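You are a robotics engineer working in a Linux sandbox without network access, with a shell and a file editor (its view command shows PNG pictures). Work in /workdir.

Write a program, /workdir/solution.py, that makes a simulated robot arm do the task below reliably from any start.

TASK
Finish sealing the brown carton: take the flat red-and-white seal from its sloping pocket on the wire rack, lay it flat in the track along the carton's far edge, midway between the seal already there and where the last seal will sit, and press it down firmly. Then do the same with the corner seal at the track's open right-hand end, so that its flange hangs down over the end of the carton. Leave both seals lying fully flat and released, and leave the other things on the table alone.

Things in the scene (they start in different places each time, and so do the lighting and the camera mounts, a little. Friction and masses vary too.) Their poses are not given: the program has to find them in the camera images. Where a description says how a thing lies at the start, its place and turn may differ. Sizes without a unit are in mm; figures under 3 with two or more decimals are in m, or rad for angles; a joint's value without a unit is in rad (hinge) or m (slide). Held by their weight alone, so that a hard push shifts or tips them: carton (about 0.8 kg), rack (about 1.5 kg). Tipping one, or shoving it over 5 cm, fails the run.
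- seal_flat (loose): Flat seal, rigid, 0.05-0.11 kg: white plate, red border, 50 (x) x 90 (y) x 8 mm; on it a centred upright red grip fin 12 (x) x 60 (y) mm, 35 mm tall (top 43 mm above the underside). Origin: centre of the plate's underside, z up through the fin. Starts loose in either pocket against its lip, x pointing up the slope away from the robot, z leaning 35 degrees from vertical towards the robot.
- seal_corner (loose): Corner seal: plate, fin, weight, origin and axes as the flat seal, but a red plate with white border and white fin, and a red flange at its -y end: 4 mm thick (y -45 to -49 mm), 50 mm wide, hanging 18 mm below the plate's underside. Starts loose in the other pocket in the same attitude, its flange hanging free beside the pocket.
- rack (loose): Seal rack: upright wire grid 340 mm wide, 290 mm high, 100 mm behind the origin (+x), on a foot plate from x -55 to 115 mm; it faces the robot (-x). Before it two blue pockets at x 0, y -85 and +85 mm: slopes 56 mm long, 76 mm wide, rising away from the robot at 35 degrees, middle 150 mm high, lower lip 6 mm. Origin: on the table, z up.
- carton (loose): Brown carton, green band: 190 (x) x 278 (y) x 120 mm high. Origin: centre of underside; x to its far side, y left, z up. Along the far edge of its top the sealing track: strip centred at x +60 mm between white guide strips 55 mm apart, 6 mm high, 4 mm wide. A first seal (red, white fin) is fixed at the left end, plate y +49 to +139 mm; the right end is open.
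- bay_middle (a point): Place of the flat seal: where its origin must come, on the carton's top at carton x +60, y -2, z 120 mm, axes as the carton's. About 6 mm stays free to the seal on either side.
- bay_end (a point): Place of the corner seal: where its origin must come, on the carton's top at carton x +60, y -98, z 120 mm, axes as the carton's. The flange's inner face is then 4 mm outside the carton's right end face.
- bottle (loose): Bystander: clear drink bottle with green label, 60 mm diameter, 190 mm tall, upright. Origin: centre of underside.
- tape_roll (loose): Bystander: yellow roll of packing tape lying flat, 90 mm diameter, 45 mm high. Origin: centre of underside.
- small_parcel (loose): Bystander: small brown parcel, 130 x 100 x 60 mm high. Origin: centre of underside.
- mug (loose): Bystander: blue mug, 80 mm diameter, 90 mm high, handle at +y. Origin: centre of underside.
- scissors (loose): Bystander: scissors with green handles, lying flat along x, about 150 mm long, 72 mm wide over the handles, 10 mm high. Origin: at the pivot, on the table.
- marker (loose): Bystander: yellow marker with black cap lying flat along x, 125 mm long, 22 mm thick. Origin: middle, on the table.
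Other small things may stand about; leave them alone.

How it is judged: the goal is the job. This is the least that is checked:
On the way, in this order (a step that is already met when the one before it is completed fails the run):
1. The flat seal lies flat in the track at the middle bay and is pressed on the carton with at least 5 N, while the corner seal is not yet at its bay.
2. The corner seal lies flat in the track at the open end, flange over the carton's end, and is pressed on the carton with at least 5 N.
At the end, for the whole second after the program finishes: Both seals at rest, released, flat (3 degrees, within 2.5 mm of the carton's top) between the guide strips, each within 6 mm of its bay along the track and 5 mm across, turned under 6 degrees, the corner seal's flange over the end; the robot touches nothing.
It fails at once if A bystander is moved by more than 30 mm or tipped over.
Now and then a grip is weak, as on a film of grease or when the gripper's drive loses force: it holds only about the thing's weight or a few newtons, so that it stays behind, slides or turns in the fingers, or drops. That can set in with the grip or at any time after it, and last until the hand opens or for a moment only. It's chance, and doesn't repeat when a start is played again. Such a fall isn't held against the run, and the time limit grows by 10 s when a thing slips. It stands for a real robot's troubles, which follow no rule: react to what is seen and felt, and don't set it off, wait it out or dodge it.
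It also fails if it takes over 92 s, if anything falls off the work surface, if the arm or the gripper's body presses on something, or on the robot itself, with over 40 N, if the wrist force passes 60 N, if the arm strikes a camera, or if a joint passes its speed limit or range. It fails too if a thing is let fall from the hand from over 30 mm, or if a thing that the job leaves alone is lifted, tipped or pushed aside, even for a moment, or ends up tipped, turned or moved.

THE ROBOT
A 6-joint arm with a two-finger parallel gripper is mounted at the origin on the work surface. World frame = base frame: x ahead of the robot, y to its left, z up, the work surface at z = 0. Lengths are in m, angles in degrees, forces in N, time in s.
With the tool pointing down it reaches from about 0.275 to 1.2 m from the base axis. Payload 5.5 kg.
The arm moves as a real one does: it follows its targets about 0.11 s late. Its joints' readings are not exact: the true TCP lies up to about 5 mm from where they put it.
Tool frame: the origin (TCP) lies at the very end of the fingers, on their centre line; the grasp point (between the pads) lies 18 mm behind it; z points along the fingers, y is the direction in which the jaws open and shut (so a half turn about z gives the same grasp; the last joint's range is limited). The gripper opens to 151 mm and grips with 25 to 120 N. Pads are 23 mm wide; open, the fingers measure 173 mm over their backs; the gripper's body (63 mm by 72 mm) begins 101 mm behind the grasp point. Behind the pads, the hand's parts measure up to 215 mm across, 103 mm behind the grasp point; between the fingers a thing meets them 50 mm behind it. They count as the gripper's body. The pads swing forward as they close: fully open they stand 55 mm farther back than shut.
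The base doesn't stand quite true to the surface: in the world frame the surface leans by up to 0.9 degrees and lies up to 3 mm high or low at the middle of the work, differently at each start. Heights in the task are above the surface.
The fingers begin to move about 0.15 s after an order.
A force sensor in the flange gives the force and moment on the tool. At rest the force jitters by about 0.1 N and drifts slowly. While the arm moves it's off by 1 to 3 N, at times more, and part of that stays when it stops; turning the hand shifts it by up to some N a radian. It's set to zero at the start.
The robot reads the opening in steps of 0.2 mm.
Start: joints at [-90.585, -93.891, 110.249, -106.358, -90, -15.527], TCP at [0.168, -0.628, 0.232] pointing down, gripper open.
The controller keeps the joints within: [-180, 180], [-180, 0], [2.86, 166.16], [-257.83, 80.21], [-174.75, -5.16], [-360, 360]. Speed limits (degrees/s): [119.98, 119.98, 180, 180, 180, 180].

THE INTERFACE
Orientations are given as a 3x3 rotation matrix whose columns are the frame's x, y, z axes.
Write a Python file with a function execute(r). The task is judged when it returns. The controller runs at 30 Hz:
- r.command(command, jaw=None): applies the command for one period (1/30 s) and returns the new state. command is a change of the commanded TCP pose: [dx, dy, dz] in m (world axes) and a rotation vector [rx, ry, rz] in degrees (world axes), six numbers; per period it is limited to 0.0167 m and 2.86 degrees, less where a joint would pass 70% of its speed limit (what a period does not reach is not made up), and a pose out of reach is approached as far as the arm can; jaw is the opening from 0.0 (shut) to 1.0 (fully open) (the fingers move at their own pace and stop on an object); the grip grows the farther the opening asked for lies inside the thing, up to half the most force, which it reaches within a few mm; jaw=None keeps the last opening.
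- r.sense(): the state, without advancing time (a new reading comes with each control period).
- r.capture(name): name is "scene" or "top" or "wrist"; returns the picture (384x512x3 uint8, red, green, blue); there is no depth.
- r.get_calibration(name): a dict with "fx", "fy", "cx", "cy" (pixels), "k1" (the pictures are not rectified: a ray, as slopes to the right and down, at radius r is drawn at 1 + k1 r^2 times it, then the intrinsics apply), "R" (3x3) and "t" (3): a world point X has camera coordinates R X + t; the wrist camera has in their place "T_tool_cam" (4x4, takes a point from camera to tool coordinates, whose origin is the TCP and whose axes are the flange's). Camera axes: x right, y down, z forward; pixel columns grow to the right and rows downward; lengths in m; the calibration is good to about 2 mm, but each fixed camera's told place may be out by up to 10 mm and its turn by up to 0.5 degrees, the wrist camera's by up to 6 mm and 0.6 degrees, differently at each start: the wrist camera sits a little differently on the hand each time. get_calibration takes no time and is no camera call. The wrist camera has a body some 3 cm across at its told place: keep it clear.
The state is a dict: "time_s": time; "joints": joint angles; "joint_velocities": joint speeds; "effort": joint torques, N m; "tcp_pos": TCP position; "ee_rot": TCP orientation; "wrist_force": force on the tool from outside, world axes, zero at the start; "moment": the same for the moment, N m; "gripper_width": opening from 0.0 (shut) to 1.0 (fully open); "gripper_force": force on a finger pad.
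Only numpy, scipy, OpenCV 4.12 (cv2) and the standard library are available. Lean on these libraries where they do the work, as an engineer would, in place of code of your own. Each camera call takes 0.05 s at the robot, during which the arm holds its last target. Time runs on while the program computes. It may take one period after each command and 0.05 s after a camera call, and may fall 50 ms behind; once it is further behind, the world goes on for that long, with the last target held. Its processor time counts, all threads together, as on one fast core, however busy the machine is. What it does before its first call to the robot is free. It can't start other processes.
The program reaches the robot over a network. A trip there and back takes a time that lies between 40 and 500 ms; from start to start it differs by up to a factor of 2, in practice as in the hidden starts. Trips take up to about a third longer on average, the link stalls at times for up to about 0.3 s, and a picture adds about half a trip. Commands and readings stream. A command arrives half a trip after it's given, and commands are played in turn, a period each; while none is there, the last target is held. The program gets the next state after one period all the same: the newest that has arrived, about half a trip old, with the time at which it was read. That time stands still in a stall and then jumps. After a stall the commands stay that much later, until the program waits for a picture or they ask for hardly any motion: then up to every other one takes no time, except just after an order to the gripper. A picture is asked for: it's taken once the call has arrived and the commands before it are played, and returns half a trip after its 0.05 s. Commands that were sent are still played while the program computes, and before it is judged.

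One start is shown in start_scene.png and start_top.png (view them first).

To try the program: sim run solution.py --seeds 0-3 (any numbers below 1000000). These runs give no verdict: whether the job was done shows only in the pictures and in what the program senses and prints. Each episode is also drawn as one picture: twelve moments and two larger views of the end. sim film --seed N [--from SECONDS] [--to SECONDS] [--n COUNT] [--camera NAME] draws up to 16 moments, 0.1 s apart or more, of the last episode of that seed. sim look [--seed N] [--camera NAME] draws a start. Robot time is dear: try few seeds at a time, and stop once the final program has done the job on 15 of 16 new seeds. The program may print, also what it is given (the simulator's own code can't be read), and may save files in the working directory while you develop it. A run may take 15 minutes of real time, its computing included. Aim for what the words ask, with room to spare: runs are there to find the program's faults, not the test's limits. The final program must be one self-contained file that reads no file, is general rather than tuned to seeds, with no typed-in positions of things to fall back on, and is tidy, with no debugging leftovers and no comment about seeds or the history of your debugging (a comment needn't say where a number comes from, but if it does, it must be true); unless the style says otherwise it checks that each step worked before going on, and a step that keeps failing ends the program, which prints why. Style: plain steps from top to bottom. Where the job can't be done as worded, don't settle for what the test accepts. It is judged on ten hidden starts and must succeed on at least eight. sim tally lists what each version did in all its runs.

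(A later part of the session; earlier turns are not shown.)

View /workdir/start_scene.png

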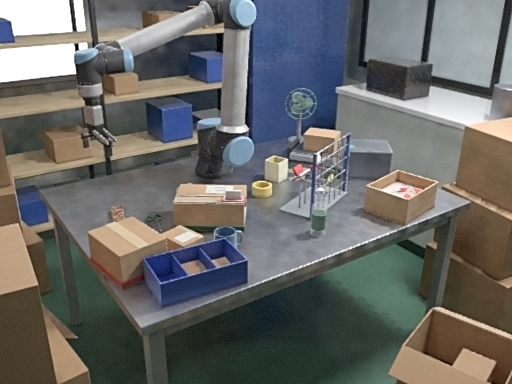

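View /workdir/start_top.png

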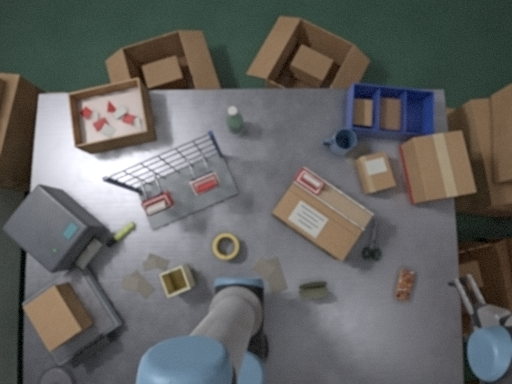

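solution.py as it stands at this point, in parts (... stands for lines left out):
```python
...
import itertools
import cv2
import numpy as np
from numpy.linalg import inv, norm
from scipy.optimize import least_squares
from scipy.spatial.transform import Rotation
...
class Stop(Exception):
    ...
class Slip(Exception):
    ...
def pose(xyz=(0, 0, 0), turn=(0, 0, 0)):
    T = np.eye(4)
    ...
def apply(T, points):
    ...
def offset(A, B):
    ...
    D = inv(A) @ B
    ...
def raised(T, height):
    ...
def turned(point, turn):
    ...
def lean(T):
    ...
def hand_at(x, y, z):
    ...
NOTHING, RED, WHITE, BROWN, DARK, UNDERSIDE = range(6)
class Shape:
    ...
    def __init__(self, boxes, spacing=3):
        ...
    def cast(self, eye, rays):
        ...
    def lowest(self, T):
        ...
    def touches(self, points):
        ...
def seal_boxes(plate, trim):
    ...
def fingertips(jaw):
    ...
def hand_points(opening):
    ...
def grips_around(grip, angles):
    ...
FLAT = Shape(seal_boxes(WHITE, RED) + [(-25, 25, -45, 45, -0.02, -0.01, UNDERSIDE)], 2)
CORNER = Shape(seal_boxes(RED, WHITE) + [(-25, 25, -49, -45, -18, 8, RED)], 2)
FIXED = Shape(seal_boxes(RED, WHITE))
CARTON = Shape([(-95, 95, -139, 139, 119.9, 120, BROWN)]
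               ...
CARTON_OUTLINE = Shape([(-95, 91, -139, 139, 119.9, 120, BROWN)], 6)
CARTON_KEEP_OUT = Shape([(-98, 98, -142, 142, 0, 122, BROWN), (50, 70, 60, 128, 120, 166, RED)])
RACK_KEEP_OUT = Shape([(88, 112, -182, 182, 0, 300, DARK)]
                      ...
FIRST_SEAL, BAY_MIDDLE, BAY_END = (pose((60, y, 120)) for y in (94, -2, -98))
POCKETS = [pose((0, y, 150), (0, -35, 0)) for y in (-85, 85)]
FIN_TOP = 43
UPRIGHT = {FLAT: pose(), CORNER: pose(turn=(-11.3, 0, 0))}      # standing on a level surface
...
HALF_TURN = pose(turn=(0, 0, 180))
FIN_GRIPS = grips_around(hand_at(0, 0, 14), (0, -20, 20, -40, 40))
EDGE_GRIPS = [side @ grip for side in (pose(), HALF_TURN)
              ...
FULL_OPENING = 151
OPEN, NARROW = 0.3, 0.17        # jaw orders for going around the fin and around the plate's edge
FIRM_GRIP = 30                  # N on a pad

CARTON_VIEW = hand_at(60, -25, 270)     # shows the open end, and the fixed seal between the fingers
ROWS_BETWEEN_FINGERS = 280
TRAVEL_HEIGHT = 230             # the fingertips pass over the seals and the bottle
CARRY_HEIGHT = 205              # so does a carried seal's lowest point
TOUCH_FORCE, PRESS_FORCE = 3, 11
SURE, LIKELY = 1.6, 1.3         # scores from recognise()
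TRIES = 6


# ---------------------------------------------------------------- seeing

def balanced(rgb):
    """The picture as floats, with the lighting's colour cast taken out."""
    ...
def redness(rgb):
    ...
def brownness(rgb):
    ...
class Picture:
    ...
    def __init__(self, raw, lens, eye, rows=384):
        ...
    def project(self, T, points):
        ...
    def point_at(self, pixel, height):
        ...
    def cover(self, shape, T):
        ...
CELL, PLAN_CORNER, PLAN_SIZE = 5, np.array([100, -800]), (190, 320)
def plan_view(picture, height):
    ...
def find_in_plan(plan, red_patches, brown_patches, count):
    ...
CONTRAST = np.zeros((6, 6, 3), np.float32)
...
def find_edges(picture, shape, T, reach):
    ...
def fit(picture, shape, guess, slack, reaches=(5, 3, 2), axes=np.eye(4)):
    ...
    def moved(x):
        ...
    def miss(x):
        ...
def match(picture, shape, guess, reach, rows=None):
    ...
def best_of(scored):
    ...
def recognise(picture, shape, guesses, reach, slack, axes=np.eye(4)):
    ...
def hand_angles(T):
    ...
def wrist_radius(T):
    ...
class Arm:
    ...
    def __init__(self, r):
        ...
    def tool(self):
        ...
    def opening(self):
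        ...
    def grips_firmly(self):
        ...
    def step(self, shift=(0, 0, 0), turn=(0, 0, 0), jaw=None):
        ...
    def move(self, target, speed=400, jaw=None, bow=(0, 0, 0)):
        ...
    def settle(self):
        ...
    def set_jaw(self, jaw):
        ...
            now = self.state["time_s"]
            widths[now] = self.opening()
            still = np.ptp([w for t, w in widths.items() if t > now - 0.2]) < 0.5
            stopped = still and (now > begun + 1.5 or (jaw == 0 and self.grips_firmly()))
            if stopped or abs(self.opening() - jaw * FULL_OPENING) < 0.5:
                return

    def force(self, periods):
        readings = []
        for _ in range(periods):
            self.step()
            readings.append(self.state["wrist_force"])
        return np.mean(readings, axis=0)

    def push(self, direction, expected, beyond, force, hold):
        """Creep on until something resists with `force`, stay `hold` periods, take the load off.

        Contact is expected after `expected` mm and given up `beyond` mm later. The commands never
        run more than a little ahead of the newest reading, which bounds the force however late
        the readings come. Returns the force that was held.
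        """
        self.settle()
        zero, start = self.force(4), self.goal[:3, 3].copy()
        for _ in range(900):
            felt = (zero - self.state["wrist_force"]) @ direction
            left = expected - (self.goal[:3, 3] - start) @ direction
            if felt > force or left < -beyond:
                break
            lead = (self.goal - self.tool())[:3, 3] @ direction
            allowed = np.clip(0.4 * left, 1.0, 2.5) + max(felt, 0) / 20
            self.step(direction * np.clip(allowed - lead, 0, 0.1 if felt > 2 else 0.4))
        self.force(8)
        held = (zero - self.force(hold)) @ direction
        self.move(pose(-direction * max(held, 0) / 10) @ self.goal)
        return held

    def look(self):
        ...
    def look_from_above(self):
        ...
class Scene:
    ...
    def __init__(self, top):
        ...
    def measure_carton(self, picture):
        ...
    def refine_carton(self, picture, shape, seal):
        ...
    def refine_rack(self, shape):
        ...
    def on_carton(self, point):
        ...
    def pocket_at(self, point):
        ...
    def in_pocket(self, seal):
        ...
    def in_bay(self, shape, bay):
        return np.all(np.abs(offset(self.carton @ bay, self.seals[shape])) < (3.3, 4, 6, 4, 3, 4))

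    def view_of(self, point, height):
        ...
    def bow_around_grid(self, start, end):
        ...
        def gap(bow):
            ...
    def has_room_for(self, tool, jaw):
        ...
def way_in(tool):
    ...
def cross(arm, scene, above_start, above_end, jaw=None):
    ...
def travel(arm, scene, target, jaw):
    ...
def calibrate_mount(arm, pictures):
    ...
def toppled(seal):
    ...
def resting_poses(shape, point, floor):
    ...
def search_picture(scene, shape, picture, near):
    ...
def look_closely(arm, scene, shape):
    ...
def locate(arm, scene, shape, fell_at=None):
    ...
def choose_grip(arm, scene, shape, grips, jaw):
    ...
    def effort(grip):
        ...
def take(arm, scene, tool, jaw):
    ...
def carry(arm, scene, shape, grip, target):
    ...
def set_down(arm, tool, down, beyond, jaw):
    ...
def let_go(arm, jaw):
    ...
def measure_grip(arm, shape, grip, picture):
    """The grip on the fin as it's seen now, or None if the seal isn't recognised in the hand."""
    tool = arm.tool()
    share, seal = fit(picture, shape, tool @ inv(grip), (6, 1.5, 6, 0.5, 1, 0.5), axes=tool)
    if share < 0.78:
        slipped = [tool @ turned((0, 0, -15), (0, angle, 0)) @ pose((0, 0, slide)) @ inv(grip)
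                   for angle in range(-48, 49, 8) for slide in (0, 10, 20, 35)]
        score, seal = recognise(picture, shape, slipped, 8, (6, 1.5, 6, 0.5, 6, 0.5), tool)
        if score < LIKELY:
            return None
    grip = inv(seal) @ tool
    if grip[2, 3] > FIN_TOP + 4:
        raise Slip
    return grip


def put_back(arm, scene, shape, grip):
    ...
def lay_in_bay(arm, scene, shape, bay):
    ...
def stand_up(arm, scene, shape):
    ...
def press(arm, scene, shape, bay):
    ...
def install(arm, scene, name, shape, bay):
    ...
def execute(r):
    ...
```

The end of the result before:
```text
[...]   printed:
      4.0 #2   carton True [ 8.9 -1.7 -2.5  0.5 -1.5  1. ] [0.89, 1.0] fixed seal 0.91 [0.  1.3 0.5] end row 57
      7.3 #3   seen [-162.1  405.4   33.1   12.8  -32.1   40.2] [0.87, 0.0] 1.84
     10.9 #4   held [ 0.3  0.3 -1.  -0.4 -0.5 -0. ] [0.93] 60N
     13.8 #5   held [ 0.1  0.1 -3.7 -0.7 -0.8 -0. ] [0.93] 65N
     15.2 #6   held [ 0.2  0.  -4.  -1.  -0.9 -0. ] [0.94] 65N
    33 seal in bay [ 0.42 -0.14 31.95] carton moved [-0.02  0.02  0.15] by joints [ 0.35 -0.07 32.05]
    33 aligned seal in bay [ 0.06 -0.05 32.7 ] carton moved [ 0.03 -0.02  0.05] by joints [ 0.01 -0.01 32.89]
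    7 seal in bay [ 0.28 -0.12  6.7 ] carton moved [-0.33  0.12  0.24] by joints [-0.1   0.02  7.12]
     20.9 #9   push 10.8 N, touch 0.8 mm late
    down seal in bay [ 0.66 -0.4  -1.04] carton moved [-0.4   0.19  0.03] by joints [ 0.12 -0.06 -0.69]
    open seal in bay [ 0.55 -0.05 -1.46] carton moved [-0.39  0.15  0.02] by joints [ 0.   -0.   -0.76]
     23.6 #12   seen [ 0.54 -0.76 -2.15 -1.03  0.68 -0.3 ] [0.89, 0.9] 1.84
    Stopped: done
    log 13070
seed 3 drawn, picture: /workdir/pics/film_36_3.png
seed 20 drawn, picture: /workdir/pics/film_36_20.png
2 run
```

```bash
cd /workdir; python3 - <<'E'
s=open('tail.py').read()
s=s.replace('''        self.force(8)
        held = (zero - self.force(hold)) @ direction
        self.move(pose(-direction * max(held, 0) / 10) @ self.goal)
''','''        self.wait(8)
        held = (zero - self.force(hold)) @ direction
        self.move(pose(-direction * max(held, 0) / STIFFNESS) @ self.goal)
        self.wait(8)
''')
s=s.replace('''    def force(self, periods):
''','''    def wait(self, periods):
        for _ in range(periods):
            self.step()

    def force(self, periods):
        """The mean wrist force over the next periods."""
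''')
s=s.replace("(6, 1.5, 6, 0.5, 1, 0.5)","(6, 1.5, 6, 0.2, 1, 0.3)")
s=s.replace('''        return np.all(np.abs(offset(self.carton @ bay, self.seals[shape])) < (3.3, 4, 6, 4, 3, 4))
''','''        across, along, up, *turn = offset(self.carton @ bay, self.seals[shape])
        return abs(across) < 3.3 and abs(along) < 4 and up < 3 and np.all(np.abs(turn) < (4, 3, 4))
''')
open('tail.py','w').write(s)
h=open('head.py').read()
h=h.replace("CARRY_HEIGHT = 205 ","CARRY_HEIGHT = 220 ").replace("TOUCH_FORCE, PRESS_FORCE = 3, 11\n","TOUCH_FORCE, PRESS_FORCE = 3, 11\nSTIFFNESS = 10                  # N per mm commanded into the carton\n")
open('head.py','w').write(h)
E
cat head.py tail.py > solution.py; cat -n solution.py | sed -n 1,345p
```

```bash
cd /workdir; cat -n solution.py | sed -n '346,$p' | cut -c3-; awk 'length>105{print FILENAME": "FNR": "length}' solution.py
```

```text
     1	"""Seal the carton: fetch the flat seal, then the corner seal, and press each into the track.
     2	
     3	Lengths are in mm and angles in degrees; poses are 4x4 matrices in the world frame.
     4	"""
     5	import itertools
     6	
     7	import cv2
     8	import numpy as np
     9	from numpy.linalg import inv, norm
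    10	from scipy.optimize import least_squares
    11	from scipy.spatial.transform import Rotation
    12	
    13	cv2.setNumThreads(1)
    14	
    15	
    16	class Stop(Exception):
    17	    """The job can't go on; the message says why."""
    18	
    19	
    20	class Slip(Exception):
    21	    """The seal is no longer in the hand."""
    22	
    23	
    24	# ---------------------------------------------------------------- poses
    25	
    26	def pose(xyz=(0, 0, 0), turn=(0, 0, 0)):
    27	    T = np.eye(4)
    28	    T[:3, :3] = Rotation.from_rotvec(turn, degrees=True).as_matrix()
    29	    T[:3, 3] = xyz
    30	    return T
    31	
    32	
    33	def apply(T, points):
    34	    return np.asarray(points) @ T[:3, :3].T + T[:3, 3]
    35	
    36	
    37	def offset(A, B):
    38	    """Shift and rotation vector from A to B, in A's axes."""
    39	    D = inv(A) @ B
    40	    return np.r_[D[:3, 3], Rotation.from_matrix(D[:3, :3]).as_rotvec(degrees=True)]
    41	
    42	
    43	def raised(T, height):
    44	    return pose((0, 0, height)) @ T
    45	
    46	
    47	def turned(point, turn):
    48	    """A turn about an axis through point."""
    49	    return pose(point, turn) @ pose(np.negative(point))
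    50	
    51	
    52	def lean(T):
    53	    """Angle between T's z axis and straight up."""
    54	    return np.degrees(np.arccos(np.clip(T[2, 2], -1, 1)))
    55	
    56	
    57	def hand_at(x, y, z):
    58	    """The tool in a thing's frame: pointing down, jaws along x, camera on the -y side."""
    59	    return np.array([[0, -1, 0, x], [-1, 0, 0, y], [0, 0, -1, z], [0, 0, 0, 1.0]])
    60	
    61	
    62	# ---------------------------------------------------------------- models
    63	
    64	NOTHING, RED, WHITE, BROWN, DARK, UNDERSIDE = range(6)
    65	
    66	
    67	class Shape:
    68	    """Coloured boxes (x0, x1, y0, y1, z0, z1, colour), with points along their edges."""
    69	
    70	    def __init__(self, boxes, spacing=3):
    71	        boxes = np.array(boxes, float)
    72	        self.lo, self.hi, self.colour = boxes[:, 0:6:2], boxes[:, 1:6:2], boxes[:, 6].astype(int)
    73	        points, along = [], []
    74	        for lo, hi in zip(self.lo, self.hi):
    75	            for axis in range(3):
    76	                stops = [(a, b) if b - a > 1 else (b,) for a, b in zip(lo, hi)]
    77	                count = int((hi - lo)[axis] / spacing)
    78	                stops[axis] = np.linspace(lo[axis], hi[axis], count + 2)[1:-1]
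    79	                new = list(itertools.product(*stops))
    80	                points += new
    81	                along += [np.eye(3)[axis]] * len(new)
    82	        self.points, self.along = np.array(points), np.array(along)
    83	
    84	    def cast(self, eye, rays):
    85	        """Colour and depth (in ray lengths) of what each ray from eye meets first."""
    86	        colour = np.full(rays.shape[:-1], NOTHING)
    87	        depth = np.full(rays.shape[:-1], np.inf)
    88	        per_mm = np.ascontiguousarray(1 / (np.moveaxis(rays, -1, 0) + 1e-12)).T
    89	        for lo, hi, paint in zip(self.lo - eye, self.hi - eye, self.colour):
    90	            a, b = (per_mm * lo).T, (per_mm * hi).T
    91	            near, far = np.minimum(a, b).max(0), np.maximum(a, b).min(0)
    92	            hit = (near < far) & (near < depth)
    93	            colour[hit], depth[hit] = paint, near[hit]
    94	        return colour, depth
    95	
    96	    def lowest(self, T):
    97	        return apply(T, self.points)[:, 2].min()
    98	
    99	    def touches(self, points):
   100	        return ((points[:, None] > self.lo) & (points[:, None] < self.hi)).all(2).any()
   101	
   102	
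   103	def seal_boxes(plate, trim):
   104	    """Plate, border (as two sheets of paint) and fin."""
   105	    parts = [(25, 45, 0, 8, plate), (20.5, 40.5, 8, 8.2, trim), (15.5, 35.5, 8, 8.21, plate),
   106	             (6, 30, 8, 43, trim)]
   107	    return [(-x, x, -y, y, low, high, colour) for x, y, low, high, colour in parts]
   108	
   109	
   110	def fingertips(jaw):
   111	    """The fingers in the tool frame, with edge points only on their camera side, near the tips."""
   112	    gap = jaw * FULL_OPENING / 2
   113	    tip = np.sqrt(80 ** 2 - gap ** 2) - 80
   114	    shape = Shape([(-11.5, 11.5, y, y + 10.3, tip - 40, tip, DARK) for y in (gap, -gap - 10.3)], 1.5)
   115	    keep = (shape.points[:, 0] > 11) & (shape.points[:, 2] > tip - 22)
   116	    shape.points, shape.along = shape.points[keep], shape.along[keep]
   117	    return shape
   118	
   119	
   120	def hand_points(opening):
   121	    """Points on the outline of the fingers, their links, the body and the camera (tool frame)."""
   122	    pads, links = opening / 2 + 11, opening / 2 + 36
   123	    return Shape([(-12, 12, -pads, pads, -35, 0, DARK), (-22, 22, -links, links, -120, -35, DARK),
   124	                  (-45, 45, -45, 45, -330, -120, DARK), (75, 125, -10, 45, -250, -200, DARK)], 8).points
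   125	
   126	
   127	def grips_around(grip, angles):
   128	    """The grip tilted about the jaws' axis, its tips no deeper, with the camera on either side."""
   129	    return [grip @ pose((0, 0, -10 * abs(np.sin(np.radians(angle)))), (0, angle, 0)) @ pose(turn=(0, 0, spin))
   130	            for angle in angles for spin in (0, 180)]
   131	
   132	
   133	FLAT = Shape(seal_boxes(WHITE, RED) + [(-25, 25, -45, 45, -0.02, -0.01, UNDERSIDE)], 2)
   134	CORNER = Shape(seal_boxes(RED, WHITE) + [(-25, 25, -49, -45, -18, 8, RED)], 2)
   135	FIXED = Shape(seal_boxes(RED, WHITE))
   136	CARTON = Shape([(-95, 95, -139, 139, 119.9, 120, BROWN)]
   137	               + [(x, x + 4, -139, 139, 125.9, 126, WHITE) for x in (28.5, 87.5)], 4)
   138	CARTON_OUTLINE = Shape([(-95, 91, -139, 139, 119.9, 120, BROWN)], 6)
   139	CARTON_KEEP_OUT = Shape([(-98, 98, -142, 142, 0, 122, BROWN), (50, 70, 60, 128, 120, 166, RED)])
   140	RACK_KEEP_OUT = Shape([(88, 112, -182, 182, 0, 300, DARK)]
   141	                      + [(-32, 100, y - 43, y + 43, 125, 175, DARK) for y in (-85, 85)]
   142	                      + [(0, 14, y - 32, y + 32, 0, 150, DARK) for y in (-85, 85)])
   143	
   144	FIRST_SEAL, BAY_MIDDLE, BAY_END = (pose((60, y, 120)) for y in (94, -2, -98))
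   145	POCKETS = [pose((0, y, 150), (0, -35, 0)) for y in (-85, 85)]
   146	FIN_TOP = 43
   147	UPRIGHT = {FLAT: pose(), CORNER: pose(turn=(-11.3, 0, 0))}      # standing on a level surface
   148	
   149	# Grips are the tool's pose in the seal's frame: on the fin, or on a long edge of the plate.
   150	HALF_TURN = pose(turn=(0, 0, 180))
   151	FIN_GRIPS = grips_around(hand_at(0, 0, 14), (0, -20, 20, -40, 40))
   152	EDGE_GRIPS = [side @ grip for side in (pose(), HALF_TURN)
   153	              for grip in grips_around(pose((13, 0, 4), (0, 90, 0)) @ hand_at(0, 0, 0), (0, -30, 30))]
   154	FULL_OPENING = 151
   155	OPEN, NARROW = 0.3, 0.17        # jaw orders for going around the fin and around the plate's edge
   156	FIRM_GRIP = 30                  # N on a pad
   157	
   158	CARTON_VIEW = hand_at(60, -25, 270)     # shows the open end, and the fixed seal between the fingers
   159	ROWS_BETWEEN_FINGERS = 280
   160	TRAVEL_HEIGHT = 230             # the fingertips pass over the seals and the bottle
   161	CARRY_HEIGHT = 220              # so does a carried seal's lowest point
   162	TOUCH_FORCE, PRESS_FORCE = 3, 11
   163	STIFFNESS = 10                  # N per mm commanded into the carton
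   164	SURE, LIKELY = 1.6, 1.3         # scores from recognise()
   165	TRIES = 6
   166	
   167	
   168	# ---------------------------------------------------------------- seeing
   169	
   170	def balanced(rgb):
   171	    """The picture as floats, with the lighting's colour cast taken out."""
   172	    rgb = rgb.astype(np.float32)
   173	    some = rgb[::4, ::4].reshape(-1, 3)
   174	    low, high = some.min(1), some.max(1)
   175	    grey = some[(low > 0.75 * high) & (low > 30) & (high < 240)]
   176	    return rgb * np.median(grey.mean(1, keepdims=True) / grey, axis=0)
   177	
   178	
   179	def redness(rgb):
   180	    r, g, b = np.moveaxis(rgb, -1, 0)
   181	    return np.clip((r - g - 1.5 * np.maximum(g - b, 0)) / (r + 20) / 0.4, 0, 1)
   182	
   183	
   184	def brownness(rgb):
   185	    r, g, b = np.moveaxis(rgb, -1, 0)
   186	    return np.clip(np.minimum(r - g, g - b) / (r + 20) / 0.07, 0, 1)
   187	
   188	
   189	class Picture:
   190	    """An undistorted picture and the camera's pose (eye); only the first `rows` rows are used."""
   191	
   192	    def __init__(self, raw, lens, eye, rows=384):
   193	        self.K = np.array([[lens["fx"], 0, lens["cx"]], [0, lens["fy"], lens["cy"]], [0, 0, 1]])
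   194	        self.rgb = balanced(cv2.undistort(raw, self.K, np.array([lens["k1"], 0, 0, 0])))
   195	        self.red = redness(self.rgb)
   196	        self.covered = np.zeros(self.red.shape, np.uint8)
   197	        self.eye, self.rows = eye, rows
   198	
   199	    def project(self, T, points):
   200	        p = apply(inv(self.eye) @ T, points) @ self.K.T
   201	        return p[..., :2] / p[..., 2:]
   202	
   203	    def point_at(self, pixel, height):
   204	        """The point at the given height that is seen at pixel."""
   205	        ray = self.eye[:3, :3] @ inv(self.K) @ (*pixel, 1)
   206	        return self.eye[:3, 3] + ray * (height - self.eye[2, 3]) / ray[2]
   207	
   208	    def cover(self, shape, T):
   209	        """From now on, look for nothing where the shape at T is in the way."""
   210	        outline = cv2.convexHull(np.int32(self.project(T, shape.points)))
   211	        cv2.fillConvexPoly(self.covered, outline, 1)
   212	        cv2.polylines(self.covered, [outline], True, 1, 3)
   213	
   214	
   215	CELL, PLAN_CORNER, PLAN_SIZE = 5, np.array([100, -800]), (190, 320)
   216	
   217	
   218	def plan_view(picture, height):
   219	    """The picture laid out on a grid over the table, true for things at the given height."""
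   220	    x, y = np.meshgrid(*(c + CELL * np.arange(n) for c, n in zip(PLAN_CORNER, PLAN_SIZE)))
   221	    uv = picture.project(np.eye(4), np.dstack([x, y, np.full_like(x, height)]))
   222	    return cv2.remap(picture.rgb, uv.astype(np.float32), None, cv2.INTER_LINEAR)
   223	
   224	
   225	def find_in_plan(plan, red_patches, brown_patches, count):
   226	    """The best poses, best first, for a pattern of patches (x, y, size x, size y, weight)."""
   227	    half, yaws, scores = 46, range(-84, 85, 4), []
   228	    layers = (redness(plan), red_patches), (brownness(plan), brown_patches)
   229	    for yaw in yaws:
   230	        score = 0
   231	        for layer, patches in layers:
   232	            kernel = np.zeros((2 * half + 1, 2 * half + 1), np.float32)
   233	            for x, y, dx, dy, weight in patches:
   234	                centre = apply(pose(turn=(0, 0, yaw)), (x, y, 0))[:2] / CELL + half
   235	                corners = cv2.boxPoints((centre, (dx / CELL, dy / CELL), yaw))
   236	                cv2.fillConvexPoly(kernel, np.int32(corners * 16), weight, shift=4)
   237	            score = score + cv2.filter2D(layer, -1, kernel, borderType=cv2.BORDER_CONSTANT)
   238	        scores.append(score)
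   239	    best, best_yaw, poses = np.max(scores, axis=0), np.argmax(scores, axis=0), []
   240	    for _ in range(count):
   241	        i, j = cv2.minMaxLoc(best)[3]
   242	        poses.append(pose((*(PLAN_CORNER + CELL * np.array([i, j])), 0), (0, 0, yaws[best_yaw[j, i]])))
   243	        cv2.circle(best, (i, j), 15, float(best.min()), -1)
   244	    return poses
   245	
   246	
   247	# The mix of red, green and blue that is higher on the first colour than on the second.
   248	CONTRAST = np.zeros((6, 6, 3), np.float32)
   249	for first, second, mix in ((WHITE, RED, (0, 0.7, 0.3)), (WHITE, BROWN, (0, 0.3, 0.7)),
   250	                           (RED, NOTHING, (1, -1, 0)), (BROWN, NOTHING, (1, 0, -1)),
   251	                           (NOTHING, DARK, (0.6, 0.4, 0)), (UNDERSIDE, NOTHING, (0, 0.3, 0.3))):
   252	    CONTRAST[first, second], CONTRAST[second, first] = mix, np.negative(mix)
   253	
   254	
   255	def find_edges(picture, shape, T, reach):
   256	    """Look across each visible edge point of the shape at T, up to reach pixels, for its edge.
   257	
   258	    Returns the points, their normals and edges in the picture, and how many were looked for.
   259	    """
   260	    eye = (inv(T) @ picture.eye)[:3, 3]
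   261	    rays = shape.points - eye
   262	    side = np.cross(shape.along, rays)
   263	    side /= norm(side, axis=1, keepdims=True)
   264	    colour, depth = shape.cast(eye, rays + np.array([-1.2, -0.2, 0, 0.2, 1.2])[:, None, None] * side)
   265	    mix = CONTRAST[colour[3], colour[1]]
   266	    uv = picture.project(T, shape.points)
   267	    use = ((depth[2] > 0.998) & (colour[0] == colour[1]) & (colour[3] == colour[4]) & mix.any(1)
   268	           & (uv > 4).all(1) & (uv < (508, picture.rows)).all(1))
   269	    use[use] = picture.covered[tuple(np.int32(uv[use, ::-1]).T)] == 0
   270	    points, uv, mix = shape.points[use], uv[use], mix[use]
   271	    if not use.any():
   272	        return points, uv, uv, 0
   273	    tangent = picture.project(T, points + shape.along[use]) - uv
   274	    tangent /= norm(tangent, axis=1, keepdims=True)
   275	    normal = tangent[:, ::-1] * (1, -1)
   276	    normal *= np.sign(((picture.project(T, points + side[use]) - uv) * normal).sum(1, keepdims=True))
   277	
   278	    across = np.arange(-reach - 1, reach + 1.1, 0.25)
   279	    lines = uv[:, None] + across[:, None] * normal[:, None]
   280	    profile = np.mean([cv2.remap(picture.rgb, np.float32(lines + k * tangent[:, None]), None,
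   281	                                 cv2.INTER_LINEAR, borderMode=cv2.BORDER_REPLICATE)
   282	                       for k in (-1, 0, 1)], axis=0)
   283	    signal = np.einsum("nsc,nc->ns", profile, mix)
   284	    rise = cv2.GaussianBlur(signal[:, 8:] - signal[:, :-8], (5, 1), 1.2)
   285	    peaks = rise[:, 1:-1] * ((rise[:, 1:-1] >= rise[:, 2:]) & (rise[:, 1:-1] > rise[:, :-2]))
   286	    across = across[5:-5]
   287	    best = np.argmax(peaks * np.exp(-0.5 * (across / reach) ** 2), axis=1)
   288	    found = peaks[np.arange(len(best)), best] > 5
   289	    return points[found], normal[found], (uv + across[best, None] * normal)[found], len(points)
   290	
   291	
   292	def fit(picture, shape, guess, slack, reaches=(5, 3, 2), axes=np.eye(4)):
   293	    """Pull the shape's edges onto the picture's; returns the share that found one, and the pose.
   294	
   295	    slack is how far the guess may be out, in shifts along and turns about the axes of `axes`.
   296	    """
   297	    frame = axes.copy()
   298	    frame[:3, 3] = guess[:3, 3]
   299	    in_frame = inv(frame) @ guess
   300	
   301	    def moved(x):
   302	        return frame @ pose(x[:3], x[3:]) @ in_frame
   303	
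   304	    def miss(x):
   305	        return ((picture.project(moved(x), points) - seen) * normal).sum(1)
   306	
   307	    x = np.zeros(6)
   308	    for reach in reaches:
   309	        points, normal, seen, count = find_edges(picture, shape, moved(x), reach)
   310	        if len(points) < 20:
   311	            return 0.0, guess
   312	        for _ in range(2):
   313	            weight = 1 / np.hypot(1, 4 * miss(x) / reach)
   314	            x = least_squares(lambda x: np.r_[weight * miss(x), x / slack], x, method="lm",
   315	                              max_nfev=20, xtol=1e-3, ftol=1e-3).x
   316	    return np.sum(np.abs(miss(x)) < 1) / count, moved(x)
   317	
   318	
   319	def match(picture, shape, guess, reach, rows=None):
   320	    """Slide the shape's red parts, up to reach pixels, over the picture's; returns (score, pose)."""
   321	    uv = picture.project(guess, shape.points)
   322	    (u0, v0), (u1, v1) = np.clip([uv.min(0) - 6, uv.max(0) + 6], 0, (512, rows or picture.rows)).astype(int)
   323	    if min(u1 - u0, v1 - v0) < 16:
   324	        return 0.0, guess
   325	    u, v = np.meshgrid(np.arange(u0, u1), np.arange(v0, v1))
   326	    eye = inv(guess) @ picture.eye
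   327	    rays = np.dstack([u, v, np.ones_like(u)]) @ (eye[:3, :3] @ inv(picture.K)).T
   328	    template = cv2.GaussianBlur(np.float32(shape.cast(eye[:3, 3], rays)[0] == RED), (0, 0), 1.2)
   329	    if not template.any():
   330	        return 0.0, guess
   331	    area = np.pad(picture.red, reach)[v0:v1 + 2 * reach, u0:u1 + 2 * reach]
   332	    _, score, _, at = cv2.minMaxLoc(cv2.matchTemplate(area, template, cv2.TM_CCOEFF_NORMED))
   333	    shift = picture.eye[:3, :3] @ inv(picture.K) @ np.r_[np.array(at) - reach, 0] * inv(eye)[2, 3]
   334	    return score, pose(shift) @ guess
   335	
   336	
   337	def best_of(scored):
   338	    return max(scored, key=lambda pair: pair[0])
   339	
   340	
   341	def recognise(picture, shape, guesses, reach, slack, axes=np.eye(4)):
   342	    """Fit the guesses that match best; returns a score of up to 2 (edges plus colour) and the pose."""
   343	    matches = sorted((match(picture, shape, guess, reach) for guess in guesses), key=lambda m: -m[0])
   344	    fits = [fit(picture, shape, start, slack, axes=axes) for _, start in matches[:8]]
   345	    return best_of((share + match(picture, shape, T, 1)[0], T) for share, T in fits)
```

```text
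 346	
 347	
 348	# ---------------------------------------------------------------- the arm
 349	
 350	def hand_angles(T):
 351	    """Roll, pitch and yaw of a tool pose; all zero for hand_at() in the world's frame."""
 352	    return Rotation.from_matrix((T @ inv(hand_at(0, 0, 0)))[:3, :3]).as_euler("xyz", degrees=True)
 353	
 354	
 355	def wrist_radius(T):
 356	    """How far the wrist is from the base's axis at a tool pose."""
 357	    return norm(apply(T, (0, 0, -400))[:2])
 358	
 359	
 360	class Arm:
 361	    """Keeps the commanded tool pose (goal), the newest state and the wrist camera's mount."""
 362	
 363	    def __init__(self, r):
 364	        self.r = r
 365	        self.lens = r.get_calibration("wrist")
 366	        self.mount = np.array(self.lens["T_tool_cam"], float)
 367	        self.mount[:3, 3] *= 1000
 368	        self.state = r.sense()
 369	        self.goal = self.tool()
 370	        self.holding = False
 371	
 372	    def tool(self):
 373	        T = pose(1000 * np.asarray(self.state["tcp_pos"]))
 374	        T[:3, :3] = self.state["ee_rot"]
 375	        return T
 376	
 377	    def opening(self):
 378	        return self.state["gripper_width"] * FULL_OPENING
 379	
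 380	    def grips_firmly(self):
 381	        return self.opening() > 2.5 and self.state["gripper_force"] > FIRM_GRIP
 382	
 383	    def step(self, shift=(0, 0, 0), turn=(0, 0, 0), jaw=None):
 384	        """One control period; raises Slip if the fingers have shut where a seal should be."""
 385	        self.state = self.r.command([*np.divide(shift, 1000), *turn], jaw)
 386	        self.goal = pose(shift) @ turned(self.goal[:3, 3], turn) @ self.goal
 387	        if self.holding and self.opening() < 2.5:
 388	            raise Slip
 389	
 390	    def move(self, target, speed=400, jaw=None, bow=(0, 0, 0)):
 391	        """Move with a smooth start and stop, along a line or bowed; speed is the peak, in mm/s.
 392	
 393	        Yaw doesn't go the short way through 180 degrees, so the last joint never winds up.
 394	        """
 395	        shift = target[:3, 3] - self.goal[:3, 3]
 396	        length = np.hypot(norm(shift), 2 * norm(bow))
 397	        start = hand_angles(self.goal)
 398	        change = hand_angles(target) - start
 399	        change[2] -= 360 * np.trunc(change[2] / 330)
 400	        seconds = max(np.pi / 2 * length / speed, np.pi / 2 * norm(change) / 70, np.sqrt(length / 200))
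 401	        done = (1 - np.cos(np.linspace(0, np.pi, int(30 * seconds) + 3)))[:, None] / 2
 402	        places = done * shift + np.sin(np.pi * done) * bow
 403	        attitudes = Rotation.from_euler("xyz", start + done * change, degrees=True)
 404	        turns = (attitudes[1:] * attitudes[:-1].inv()).as_rotvec(degrees=True)
 405	        for step, turn in zip(np.diff(places, axis=0), turns):
 406	            self.step(step, turn, jaw)
 407	
 408	    def settle(self):
 409	        """Wait until the arm has caught up with its commands; if it doesn't, go on from where it is."""
 410	        for _ in range(45):
 411	            self.step()
 412	            if norm(offset(self.goal, self.tool()) * (1, 1, 1, 5, 5, 5)) < 0.2:
 413	                return
 414	        self.goal = self.tool()
 415	
 416	    def set_jaw(self, jaw):
 417	        """Order an opening and wait until the fingers have reached it or stopped on something."""
 418	        self.holding = False
 419	        begun, widths = self.state["time_s"], {}
 420	        for _ in range(90):
 421	            self.step(jaw=jaw)
 422	            now = self.state["time_s"]
 423	            widths[now] = self.opening()
 424	            still = np.ptp([w for t, w in widths.items() if t > now - 0.2]) < 0.5
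 425	            stopped = still and (now > begun + 1.5 or (jaw == 0 and self.grips_firmly()))
 426	            if stopped or abs(self.opening() - jaw * FULL_OPENING) < 0.5:
 427	                return
 428	
 429	    def wait(self, periods):
 430	        for _ in range(periods):
 431	            self.step()
 432	
 433	    def force(self, periods):
 434	        """The mean wrist force over the next periods."""
 435	        readings = []
 436	        for _ in range(periods):
 437	            self.step()
 438	            readings.append(self.state["wrist_force"])
 439	        return np.mean(readings, axis=0)
 440	
 441	    def push(self, direction, expected, beyond, force, hold):
 442	        """Creep on until something resists with `force`, stay `hold` periods, take the load off.
 443	
 444	        Contact is expected after `expected` mm and given up `beyond` mm later. The commands never
 445	        run more than a little ahead of the newest reading, which bounds the force however late
 446	        the readings come. Returns the force that was held.
 447	        """
 448	        self.settle()
 449	        zero, start = self.force(4), self.goal[:3, 3].copy()
 450	        for _ in range(900):
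 451	            felt = (zero - self.state["wrist_force"]) @ direction
 452	            left = expected - (self.goal[:3, 3] - start) @ direction
 453	            if felt > force or left < -beyond:
 454	                break
 455	            lead = (self.goal - self.tool())[:3, 3] @ direction
 456	            allowed = np.clip(0.4 * left, 1.0, 2.5) + max(felt, 0) / 20
 457	            self.step(direction * np.clip(allowed - lead, 0, 0.1 if felt > 2 else 0.4))
 458	        self.wait(8)
 459	        held = (zero - self.force(hold)) @ direction
 460	        self.move(pose(-direction * max(held, 0) / STIFFNESS) @ self.goal)
 461	        self.wait(8)
 462	        return held
 463	
 464	    def look(self):
 465	        """A wrist picture from rest; the rows from the fingertips down are left out."""
 466	        self.settle()
 467	        picture = Picture(self.r.capture("wrist"), self.lens, self.tool() @ self.mount)
 468	        picture.rows = int(picture.project(self.tool(), (11.5, 0, 0))[1]) - 3
 469	        return picture
 470	
 471	    def look_from_above(self):
 472	        lens = self.r.get_calibration("top")
 473	        T = pose(1000 * np.asarray(lens["t"]))
 474	        T[:3, :3] = lens["R"]
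 475	        return Picture(self.r.capture("top"), lens, inv(T))
 476	
 477	
 478	# ---------------------------------------------------------------- finding things
 479	
 480	class Scene:
 481	    """Where the carton and the rack are, and the last known pose of each seal."""
 482	
 483	    def __init__(self, top):
 484	        """Rough poses, from the top camera's picture."""
 485	        first_seal_only = [(0, 0, 260, 340, -4), (60, 94, 60, 100, 4)]
 486	        lid_with_label = [(0, 0, 230, 318, -1), (0, 0, 190, 278, 1), (60, 94, 50, 90, 0),
 487	                          (-45, 35, 65, 90, -1)]
 488	        self.carton = find_in_plan(plan_view(top, 120), first_seal_only, lid_with_label, 1)[0]
 489	
 490	        two_seals = [(-10, 0, 130, 330, -1), (-10, -85, 50, 90, 1), (-10, 85, 50, 90, 1)]
 491	        racks = find_in_plan(plan_view(top, 165), two_seals, [(-10, 0, 100, 300, -0.3)], 6)
 492	        options = []
 493	        for rack, (one, other) in itertools.product(racks, itertools.permutations(POCKETS)):
 494	            flat_score, flat = match(top, FLAT, rack @ one, 5)
 495	            corner_score, corner = match(top, CORNER, rack @ other, 5)
 496	            options.append((flat_score + corner_score, rack, {FLAT: flat, CORNER: corner}))
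 497	        score, self.rack, self.seals = best_of(options)
 498	        if score < 1.4:
 499	            raise Stop("the rack with its two seals was not found in the top picture")
 500	
 501	    def measure_carton(self, picture):
 502	        """Fit the carton's outline and guide strips; True if its fixed seal is where that puts it."""
 503	        _, first = match(picture, FIXED, self.carton @ FIRST_SEAL, 30, ROWS_BETWEEN_FINGERS)
 504	        _, rough = fit(picture, CARTON_OUTLINE, first @ inv(FIRST_SEAL), (20, 20, 0.3, 0.1, 0.1, 5), (20, 12, 6))
 505	        share, self.carton = best_of(
 506	            fit(picture, CARTON, rough @ pose((x, 0, 0)), (5, 5, 5, 1, 1, 2), (4, 3, 2))
 507	            for x in (-4, 0, 4))
 508	        likeness, first = match(picture, FIXED, self.carton @ FIRST_SEAL, 30, ROWS_BETWEEN_FINGERS)
 509	        return share > 0.55 and likeness > 0.6 and norm(offset(self.carton @ FIRST_SEAL, first)) < 4
 510	
 511	    def refine_carton(self, picture, shape, seal):
 512	        """Correct the carton's pose from a picture in which the seal hides part of it."""
 513	        picture.cover(shape, seal)
 514	        share, carton = fit(picture, CARTON, self.carton, (3, 3, 1, 0.2, 0.2, 0.3), (4, 3, 2))
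 515	        if share > 0.6:
 516	            self.carton = carton
 517	
 518	    def refine_rack(self, shape):
 519	        """Correct the rack's place from a seal that still lies against its pocket's lip."""
 520	        pocket = self.pocket_at(self.seals[shape][:3, 3])
 521	        if pocket is not None:
 522	            self.rack = pose((self.seals[shape] - pocket @ pose((-3, 0, 0)))[:3, 3]) @ self.rack
 523	
 524	    def on_carton(self, point):
 525	        x, y, z = apply(inv(self.carton), point)
 526	        return abs(x) < 105 and abs(y) < 150 and z > 90
 527	
 528	    def pocket_at(self, point):
 529	        for pocket in POCKETS:
 530	            if norm(apply(inv(self.rack @ pocket), point)) < 50:
 531	                return self.rack @ pocket
 532	        return None
 533	
 534	    def in_pocket(self, seal):
 535	        pocket = self.pocket_at(seal[:3, 3])
 536	        return pocket is not None and lean(inv(pocket) @ seal) < 20
 537	
 538	    def in_bay(self, shape, bay):
 539	        across, along, up, *turn = offset(self.carton @ bay, self.seals[shape])
 540	        return abs(across) < 3.3 and abs(along) < 4 and up < 3 and np.all(np.abs(turn) < (4, 3, 4))
 541	
 542	    def view_of(self, point, height):
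 543	        """An upright hand pose, clear of the rack's grid, that shows the point above the fingertips."""
 544	        x, y, _ = apply(inv(self.carton), point)
 545	        view = self.carton @ hand_at(x, y + 20, height)
 546	        x, y, z = apply(inv(self.rack), view[:3, 3])
 547	        return pose(-x * self.rack[:3, 0]) @ view if x > 0 and abs(y) < 260 and z < 330 else view
 548	
 549	    def bow_around_grid(self, start, end):
 550	        """The least sideways bow that keeps a move 120 mm from the rack's grid, or as far as can be."""
 551	        a, b = apply(inv(self.rack), [start[:3, 3], end[:3, 3]])
 552	        done = np.linspace(0, 1, 40)[:, None]
 553	
 554	        def gap(bow):
 555	            x, y, _ = (a + done * (b - a) - np.sin(np.pi * done) * (bow, 0, 0)).T
 556	            return min(120, np.hypot(x - 100, np.maximum(np.abs(y) - 170, 0)).min())
 557	
 558	        return -max(range(0, 250, 10), key=gap) * self.rack[:3, 0]
 559	
 560	    def has_room_for(self, tool, jaw):
 561	        """Can the hand come in along its axis to this pose, clear of carton, rack and base?"""
 562	        if lean(tool @ hand_at(0, 0, 0)) > 45 or wrist_radius(way_in(tool)) < 200:
 563	            return False
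 564	        hand = hand_points(jaw * FULL_OPENING)
 565	        line = np.linspace(0, way_in(tool)[:3, 3] - tool[:3, 3], 10)
 566	        points = np.vstack(apply(tool, hand) + line[:, None])
 567	        return not (CARTON_KEEP_OUT.touches(apply(inv(self.carton), points))
 568	                    or RACK_KEEP_OUT.touches(apply(inv(self.rack), points)))
 569	
 570	
 571	def way_in(tool):
 572	    """The tool pose drawn back along its axis to the travel height."""
 573	    return tool @ pose((0, 0, max(TRAVEL_HEIGHT - tool[2, 3], 0) / tool[2, 2]))
 574	
 575	
 576	def cross(arm, scene, above_start, above_end, jaw=None):
 577	    """Rise, go over to the other pose around the rack's grid, and come to rest."""
 578	    arm.move(above_start, jaw=jaw)
 579	    # The base joint has to turn fast when the wrist is near its axis.
 580	    speed = np.clip(1.25 * min(wrist_radius(above_start), wrist_radius(above_end)), 200, 400)
 581	    arm.move(above_end, speed, bow=scene.bow_around_grid(above_start, above_end))
 582	    arm.settle()
 583	
 584	
 585	def travel(arm, scene, target, jaw):
 586	    """Take the empty hand up, over, and down to the target."""
 587	    height = max(TRAVEL_HEIGHT, arm.goal[2, 3], target[2, 3])
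 588	    cross(arm, scene, *(raised(T, height - T[2, 3]) for T in (arm.goal, target)), jaw)
 589	    arm.move(target, 200)
 590	
 591	
 592	def calibrate_mount(arm, pictures):
 593	    """Correct the camera's mount from the fingertips, in the mean of pictures of different places."""
 594	    mean = Picture(np.mean([p.rgb for p in pictures], axis=0), {**arm.lens, "k1": 0}, arm.mount)
 595	    tips = fingertips(OPEN)
 596	    share, tool = best_of(fit(mean, tips, pose((x, y, 0)), (5, 5, 3, 0.1, 0.1, 0.3), (8, 4, 2))
 597	                          for x in (-4, 4) for y in (-4, 0, 4))
 598	    if share < 0.6:
 599	        raise Stop("the fingertips were not found in the wrist pictures")
 600	    mount = inv(tool) @ arm.mount
 601	    for picture in pictures:
 602	        picture.eye = picture.eye @ inv(arm.mount) @ mount
 603	    arm.mount = mount
 604	
 605	
 606	def toppled(seal):
 607	    return lean(seal) > 70
 608	
 609	
 610	def resting_poses(shape, point, floor):
 611	    """The ways a fallen seal can lie around point on a level floor: upright, on a side, on an end."""
 612	    tipped = [pose(turn=t) for t in ((0, 118.5, 0), (0, -118.5, 0), (113.2, 0, 0), (-113.2, 0, 0))]
 613	    poses = [pose(point, (0, 0, yaw)) @ tilt @ pose((0, 0, -15))
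 614	             for tilt in (UPRIGHT[shape], *tipped)
 615	             for yaw in range(0, 360 if shape is CORNER else 180, 12)]
 616	    return [raised(T, floor - shape.lowest(T)) for T in poses]
 617	
 618	
 619	def search_picture(scene, shape, picture, near):
 620	    """Try the red patches nearest to `near` as the fallen seal; returns (score, pose)."""
 621	    others = scene.seals[CORNER if shape is FLAT else FLAT], scene.carton @ FIRST_SEAL
 622	    red = np.uint8(picture.red > 0.25)
 623	    red[picture.rows:] = 0
 624	    for T in others:
 625	        cv2.fillConvexPoly(red, cv2.convexHull(np.int32(picture.project(T, FLAT.points))), 0)
 626	    red = cv2.morphologyEx(red, cv2.MORPH_OPEN, np.ones((2, 2)))
 627	    red = cv2.morphologyEx(red, cv2.MORPH_CLOSE, np.ones((9, 9)))
 628	    _, _, stats, centres = cv2.connectedComponentsWithStats(red)
 629	    patches = centres[1:][stats[1:, cv2.CC_STAT_AREA] > 80]
 630	
 631	    found = 0, None
 632	    for patch in sorted(patches, key=lambda c: norm((picture.point_at(c, 70) - near)[:2]))[:3]:
 633	        floor = scene.carton[2, 3]
 634	        if scene.on_carton(picture.point_at(patch, floor + 140)):
 635	            floor += 120
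 636	        guesses = resting_poses(shape, picture.point_at(patch, floor + 20), floor)
 637	        pocket = scene.pocket_at(picture.point_at(patch, 165))
 638	        if pocket is not None:
 639	            guesses += [pocket @ pose(turn=(0, 0, yaw)) for yaw in range(-30, 31, 10)]
 640	        score, seal = recognise(picture, shape, guesses, 14, (10, 10, 0.4, 1.5, 1.5, 8))
 641	        if score > found[0] and all(norm((seal - T)[:3, 3]) > 25 for T in others):
 642	            found = score, seal
 643	        if found[0] > SURE:
 644	            break
 645	    return found
 646	
 647	
 648	def look_closely(arm, scene, shape):
 649	    """Look at the seal where it's thought to be and note its pose; False if it isn't there."""
 650	    guess = scene.seals[shape]
 651	    pocket = scene.pocket_at(guess[:3, 3])
 652	    if pocket is None:
 653	        view, slack = scene.view_of(guess[:3, 3], TRAVEL_HEIGHT), (5, 5, 0.4 if toppled(guess) else 4, 1, 1, 4)
 654	    else:
 655	        view, slack = pocket @ hand_at(0, 25, 97), (5, 5, 4, 0.25, 0.25, 4)
 656	    travel(arm, scene, view, OPEN)
 657	    picture = arm.look()
 658	    guesses = [guess @ pose(turn=(0, 0, yaw)) for yaw in (-6, 0, 6)]
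 659	    score, seal = recognise(picture, shape, guesses, 35, slack)
 660	    if score < SURE:
 661	        score, seal = best_of([(score, seal), search_picture(scene, shape, picture, guess[:3, 3])])
 662	    if score < LIKELY:
 663	        return False
 664	    if scene.on_carton(seal[:3, 3]):
 665	        scene.refine_carton(picture, shape, seal)
 666	    if shape is FLAT and seal[:3, 1] @ arm.goal[:3, 0] > 0:
 667	        seal = seal @ HALF_TURN     # it's the same either way round
 668	    scene.seals[shape] = seal
 669	    return True
 670	
 671	
 672	def locate(arm, scene, shape, fell_at=None):
 673	    """Bring the seal's pose up to date; if it has gone, search from higher up."""
 674	    if fell_at is None:
 675	        if look_closely(arm, scene, shape):
 676	            return
 677	        fell_at = scene.seals[shape][:3, 3]
 678	    for aside in 0, 220, -220:
 679	        travel(arm, scene, scene.view_of(fell_at + aside * scene.carton[:3, 1], 340), OPEN)
 680	        score, seal = search_picture(scene, shape, arm.look(), fell_at)
 681	        if score > LIKELY:
 682	            scene.seals[shape] = seal
 683	            if look_closely(arm, scene, shape):
 684	                return
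 685	    raise Stop("a seal can't be found")
 686	
 687	
 688	# ---------------------------------------------------------------- handling a seal
 689	
 690	def choose_grip(arm, scene, shape, grips, jaw):
 691	    """The grip that has room and leans and turns the hand least."""
 692	    seal = scene.seals[shape]
 693	
 694	    def effort(grip):
 695	        return 3 * lean(seal @ grip @ hand_at(0, 0, 0)) + norm(offset(arm.goal, seal @ grip)[3:])
 696	
 697	    for grip in sorted(grips, key=effort):
 698	        if scene.in_pocket(seal) or scene.has_room_for(seal @ grip, jaw):
 699	            return grip
 700	    raise Stop("a seal has fallen where the hand can't take it")
 701	
 702	
 703	def take(arm, scene, tool, jaw):
 704	    """Go to the tool pose, shut the fingers and lift a little; False if the grip is empty or weak."""
 705	    travel(arm, scene, way_in(tool), jaw)
 706	    arm.move(tool, 150)
 707	    arm.settle()
 708	    arm.set_jaw(0)
 709	    if not arm.grips_firmly():
 710	        print("The grip is empty or weak; letting go.")
 711	        let_go(arm, jaw)
 712	        return False
 713	    arm.holding = True
 714	    arm.move(raised(tool @ pose((0, 0, -22)), 8), 120)
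 715	    return True
 716	
 717	
 718	def carry(arm, scene, shape, grip, target):
 719	    """Take the held seal out, up and over to above the target pose."""
 720	    if not scene.in_pocket(scene.seals[shape]):
 721	        arm.move(way_in(arm.goal), 250)
 722	    ends = arm.goal @ inv(grip), target
 723	    cross(arm, scene, *(raised(T, max(CARRY_HEIGHT - shape.lowest(T), 0)) @ grip for T in ends))
 724	
 725	
 726	def set_down(arm, tool, down, beyond, jaw):
 727	    """Creep along `down` to the tool pose, or until the seal touches, and let go."""
 728	    height = (tool - arm.goal)[:3, 3] @ down
 729	    arm.move(pose(-height * down) @ tool)
 730	    arm.push(down, height, beyond, TOUCH_FORCE, 1)
 731	    let_go(arm, jaw)
 732	
 733	
 734	def let_go(arm, jaw):
 735	    arm.set_jaw(jaw)
 736	    arm.move(way_in(arm.goal), 250)
 737	
 738	
 739	def measure_grip(arm, shape, grip, picture):
 740	    """The grip on the fin as it's seen now, or None if the seal isn't recognised in the hand."""
 741	    tool = arm.tool()
 742	    share, seal = fit(picture, shape, tool @ inv(grip), (6, 1.5, 6, 0.2, 1, 0.3), axes=tool)
 743	    if share < 0.78:
 744	        slipped = [tool @ turned((0, 0, -15), (0, angle, 0)) @ pose((0, 0, slide)) @ inv(grip)
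 745	                   for angle in range(-48, 49, 8) for slide in (0, 10, 20, 35)]
 746	        score, seal = recognise(picture, shape, slipped, 8, (6, 1.5, 6, 0.5, 6, 0.5), tool)
 747	        if score < LIKELY:
 748	            return None
 749	    grip = inv(seal) @ tool
 750	    if grip[2, 3] > FIN_TOP + 4:
 751	        raise Slip
 752	    return grip
 753	
 754	
 755	def put_back(arm, scene, shape, grip):
 756	    """Set the lifted seal down where it was; in a pocket, a little up the slope to clear the lip."""
 757	    seal = scene.seals[shape]
 758	    if scene.in_pocket(seal):
 759	        seal = pose(5 * scene.pocket_at(seal[:3, 3])[:3, 0]) @ seal
 760	    set_down(arm, seal @ grip, -seal[:3, 2], 2, OPEN)
 761	
 762	
 763	def lay_in_bay(arm, scene, shape, bay):
 764	    """Take the seal by its fin, line it up with its bay by sight, and set it down."""
 765	    planned = choose_grip(arm, scene, shape, FIN_GRIPS, OPEN)
 766	    if not take(arm, scene, scene.seals[shape] @ planned, OPEN):
 767	        return
 768	    grip = measure_grip(arm, shape, planned, arm.look())
 769	    if grip is None or norm(offset(planned, grip)) > 9 or not arm.grips_firmly():
 770	        print("The grip has weakened or the seal has moved in it; putting it back.")
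 771	        put_back(arm, scene, shape, planned if grip is None else grip)
 772	        return
 773	
 774	    carry(arm, scene, shape, grip, scene.carton @ bay)
 775	    scene.seals[shape] = scene.carton @ bay
 776	    # The last look is from where a seal that drops would still lie below the fingertips.
 777	    for last_look in False, True:
 778	        picture = arm.look()
 779	        seen = measure_grip(arm, shape, grip, picture)
 780	        if seen is None:
 781	            break
 782	        grip = seen
 783	        scene.refine_carton(picture, shape, arm.tool() @ inv(grip))
 784	        if not last_look:
 785	            arm.move(scene.carton @ bay @ pose((0, 0, 33)) @ grip, 150)
 786	    set_down(arm, scene.carton @ bay @ grip, -scene.carton[:3, 2], 4, OPEN)
 787	
 788	
 789	def stand_up(arm, scene, shape):
 790	    """Take a toppled seal by its plate's edge and set it on the carton, so that it settles upright."""
 791	    grip = choose_grip(arm, scene, shape, EDGE_GRIPS, NARROW)
 792	    if not take(arm, scene, scene.seals[shape] @ grip, NARROW):
 793	        return
 794	    leaning = scene.carton @ pose((-35, -90, 150), (52, 0, 0)) @ hand_at(0, 0, 0)
 795	    seal = min((leaning @ pose(turn=(0, 0, spin)) @ inv(grip) for spin in range(0, 360, 2)),
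 796	               key=lambda T: lean(T @ inv(UPRIGHT[shape])))
 797	    seal = raised(seal, 120 - shape.lowest(inv(scene.carton) @ seal))
 798	    carry(arm, scene, shape, grip, seal)
 799	    scene.seals[shape] = seal
 800	    arm.move(raised(seal, 18) @ grip, 150)
 801	    set_down(arm, seal @ grip, -scene.carton[:3, 2], 10, NARROW)
 802	
 803	
 804	def press(arm, scene, shape, bay):
 805	    """Press on top of the fin with shut fingers; returns the force."""
 806	    x, y = offset(scene.carton @ bay, scene.seals[shape])[:2]
 807	    above = scene.carton @ bay @ hand_at(x, y, FIN_TOP + 7)
 808	    arm.move(above, 150, jaw=0)
 809	    arm.set_jaw(0)
 810	    return arm.push(above[:3, 2], 7, 8, PRESS_FORCE, 15)
 811	
 812	
 813	# ---------------------------------------------------------------- the job
 814	
 815	def install(arm, scene, name, shape, bay):
 816	    """Lay one seal in its bay and press it, looking after each step at where it lies."""
 817	    locate(arm, scene, shape)
 818	    scene.refine_rack(shape)
 819	    for _ in range(TRIES):
 820	        if not scene.in_bay(shape, bay):
 821	            fell_at = None
 822	            try:
 823	                if toppled(scene.seals[shape]):
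 824	                    print(f"The {name} has toppled; standing it up.")
 825	                    stand_up(arm, scene, shape)
 826	                else:
 827	                    lay_in_bay(arm, scene, shape, bay)
 828	            except Slip:
 829	                print(f"The {name} slipped out of the fingers.")
 830	                if norm((arm.tool() - scene.seals[shape])[:2, 3]) > 60:
 831	                    fell_at = arm.tool()[:3, 3]
 832	                let_go(arm, OPEN)
 833	            locate(arm, scene, shape, fell_at)
 834	        if scene.in_bay(shape, bay):
 835	            force = press(arm, scene, shape, bay)
 836	            locate(arm, scene, shape)
 837	            if force > 8 and scene.in_bay(shape, bay):
 838	                print(f"The {name} lies in its bay, pressed with {force:.0f} N.")
 839	                return
 840	    raise Stop(f"the {name} is not pressed into its bay after {TRIES} tries")
 841	
 842	
 843	def execute(r):
 844	    arm = Arm(r)
 845	    try:
 846	        # 1. Find the carton, the rack and the seals roughly, from above.
 847	        arm.step(jaw=OPEN)
 848	        scene = Scene(arm.look_from_above())
 849	
 850	        # 2. Calibrate the wrist camera on the fingertips, and measure the carton with it.
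 851	        arm.set_jaw(OPEN)
 852	        at_start = arm.look()
 853	        arm.move(raised(arm.goal, 40))
 854	        arm.move(scene.carton @ CARTON_VIEW)
 855	        at_carton = arm.look()
 856	        calibrate_mount(arm, [at_start, at_carton])
 857	        if not scene.measure_carton(at_carton):
 858	            arm.move(scene.carton @ CARTON_VIEW)
 859	            if not scene.measure_carton(arm.look()):
 860	                raise Stop("the carton was not found in the wrist picture")
 861	
 862	        # 3. The flat seal goes in the middle of the track.
 863	        install(arm, scene, "flat seal", FLAT, BAY_MIDDLE)
 864	
 865	        # 4. The corner seal goes at its open end.
 866	        install(arm, scene, "corner seal", CORNER, BAY_END)
 867	
 868	        # 5. Make sure that this hasn't disturbed the flat seal.
 869	        locate(arm, scene, FLAT)
 870	        if not scene.in_bay(FLAT, BAY_MIDDLE):
 871	            install(arm, scene, "flat seal", FLAT, BAY_MIDDLE)
 872	        print("The carton is sealed.")
 873	    except Stop as why:
 874	        print("Stopped:", why)
solution.py: 129: 110
solution.py: 322: 108
solution.py: 504: 113
solution.py: 653: 111
```

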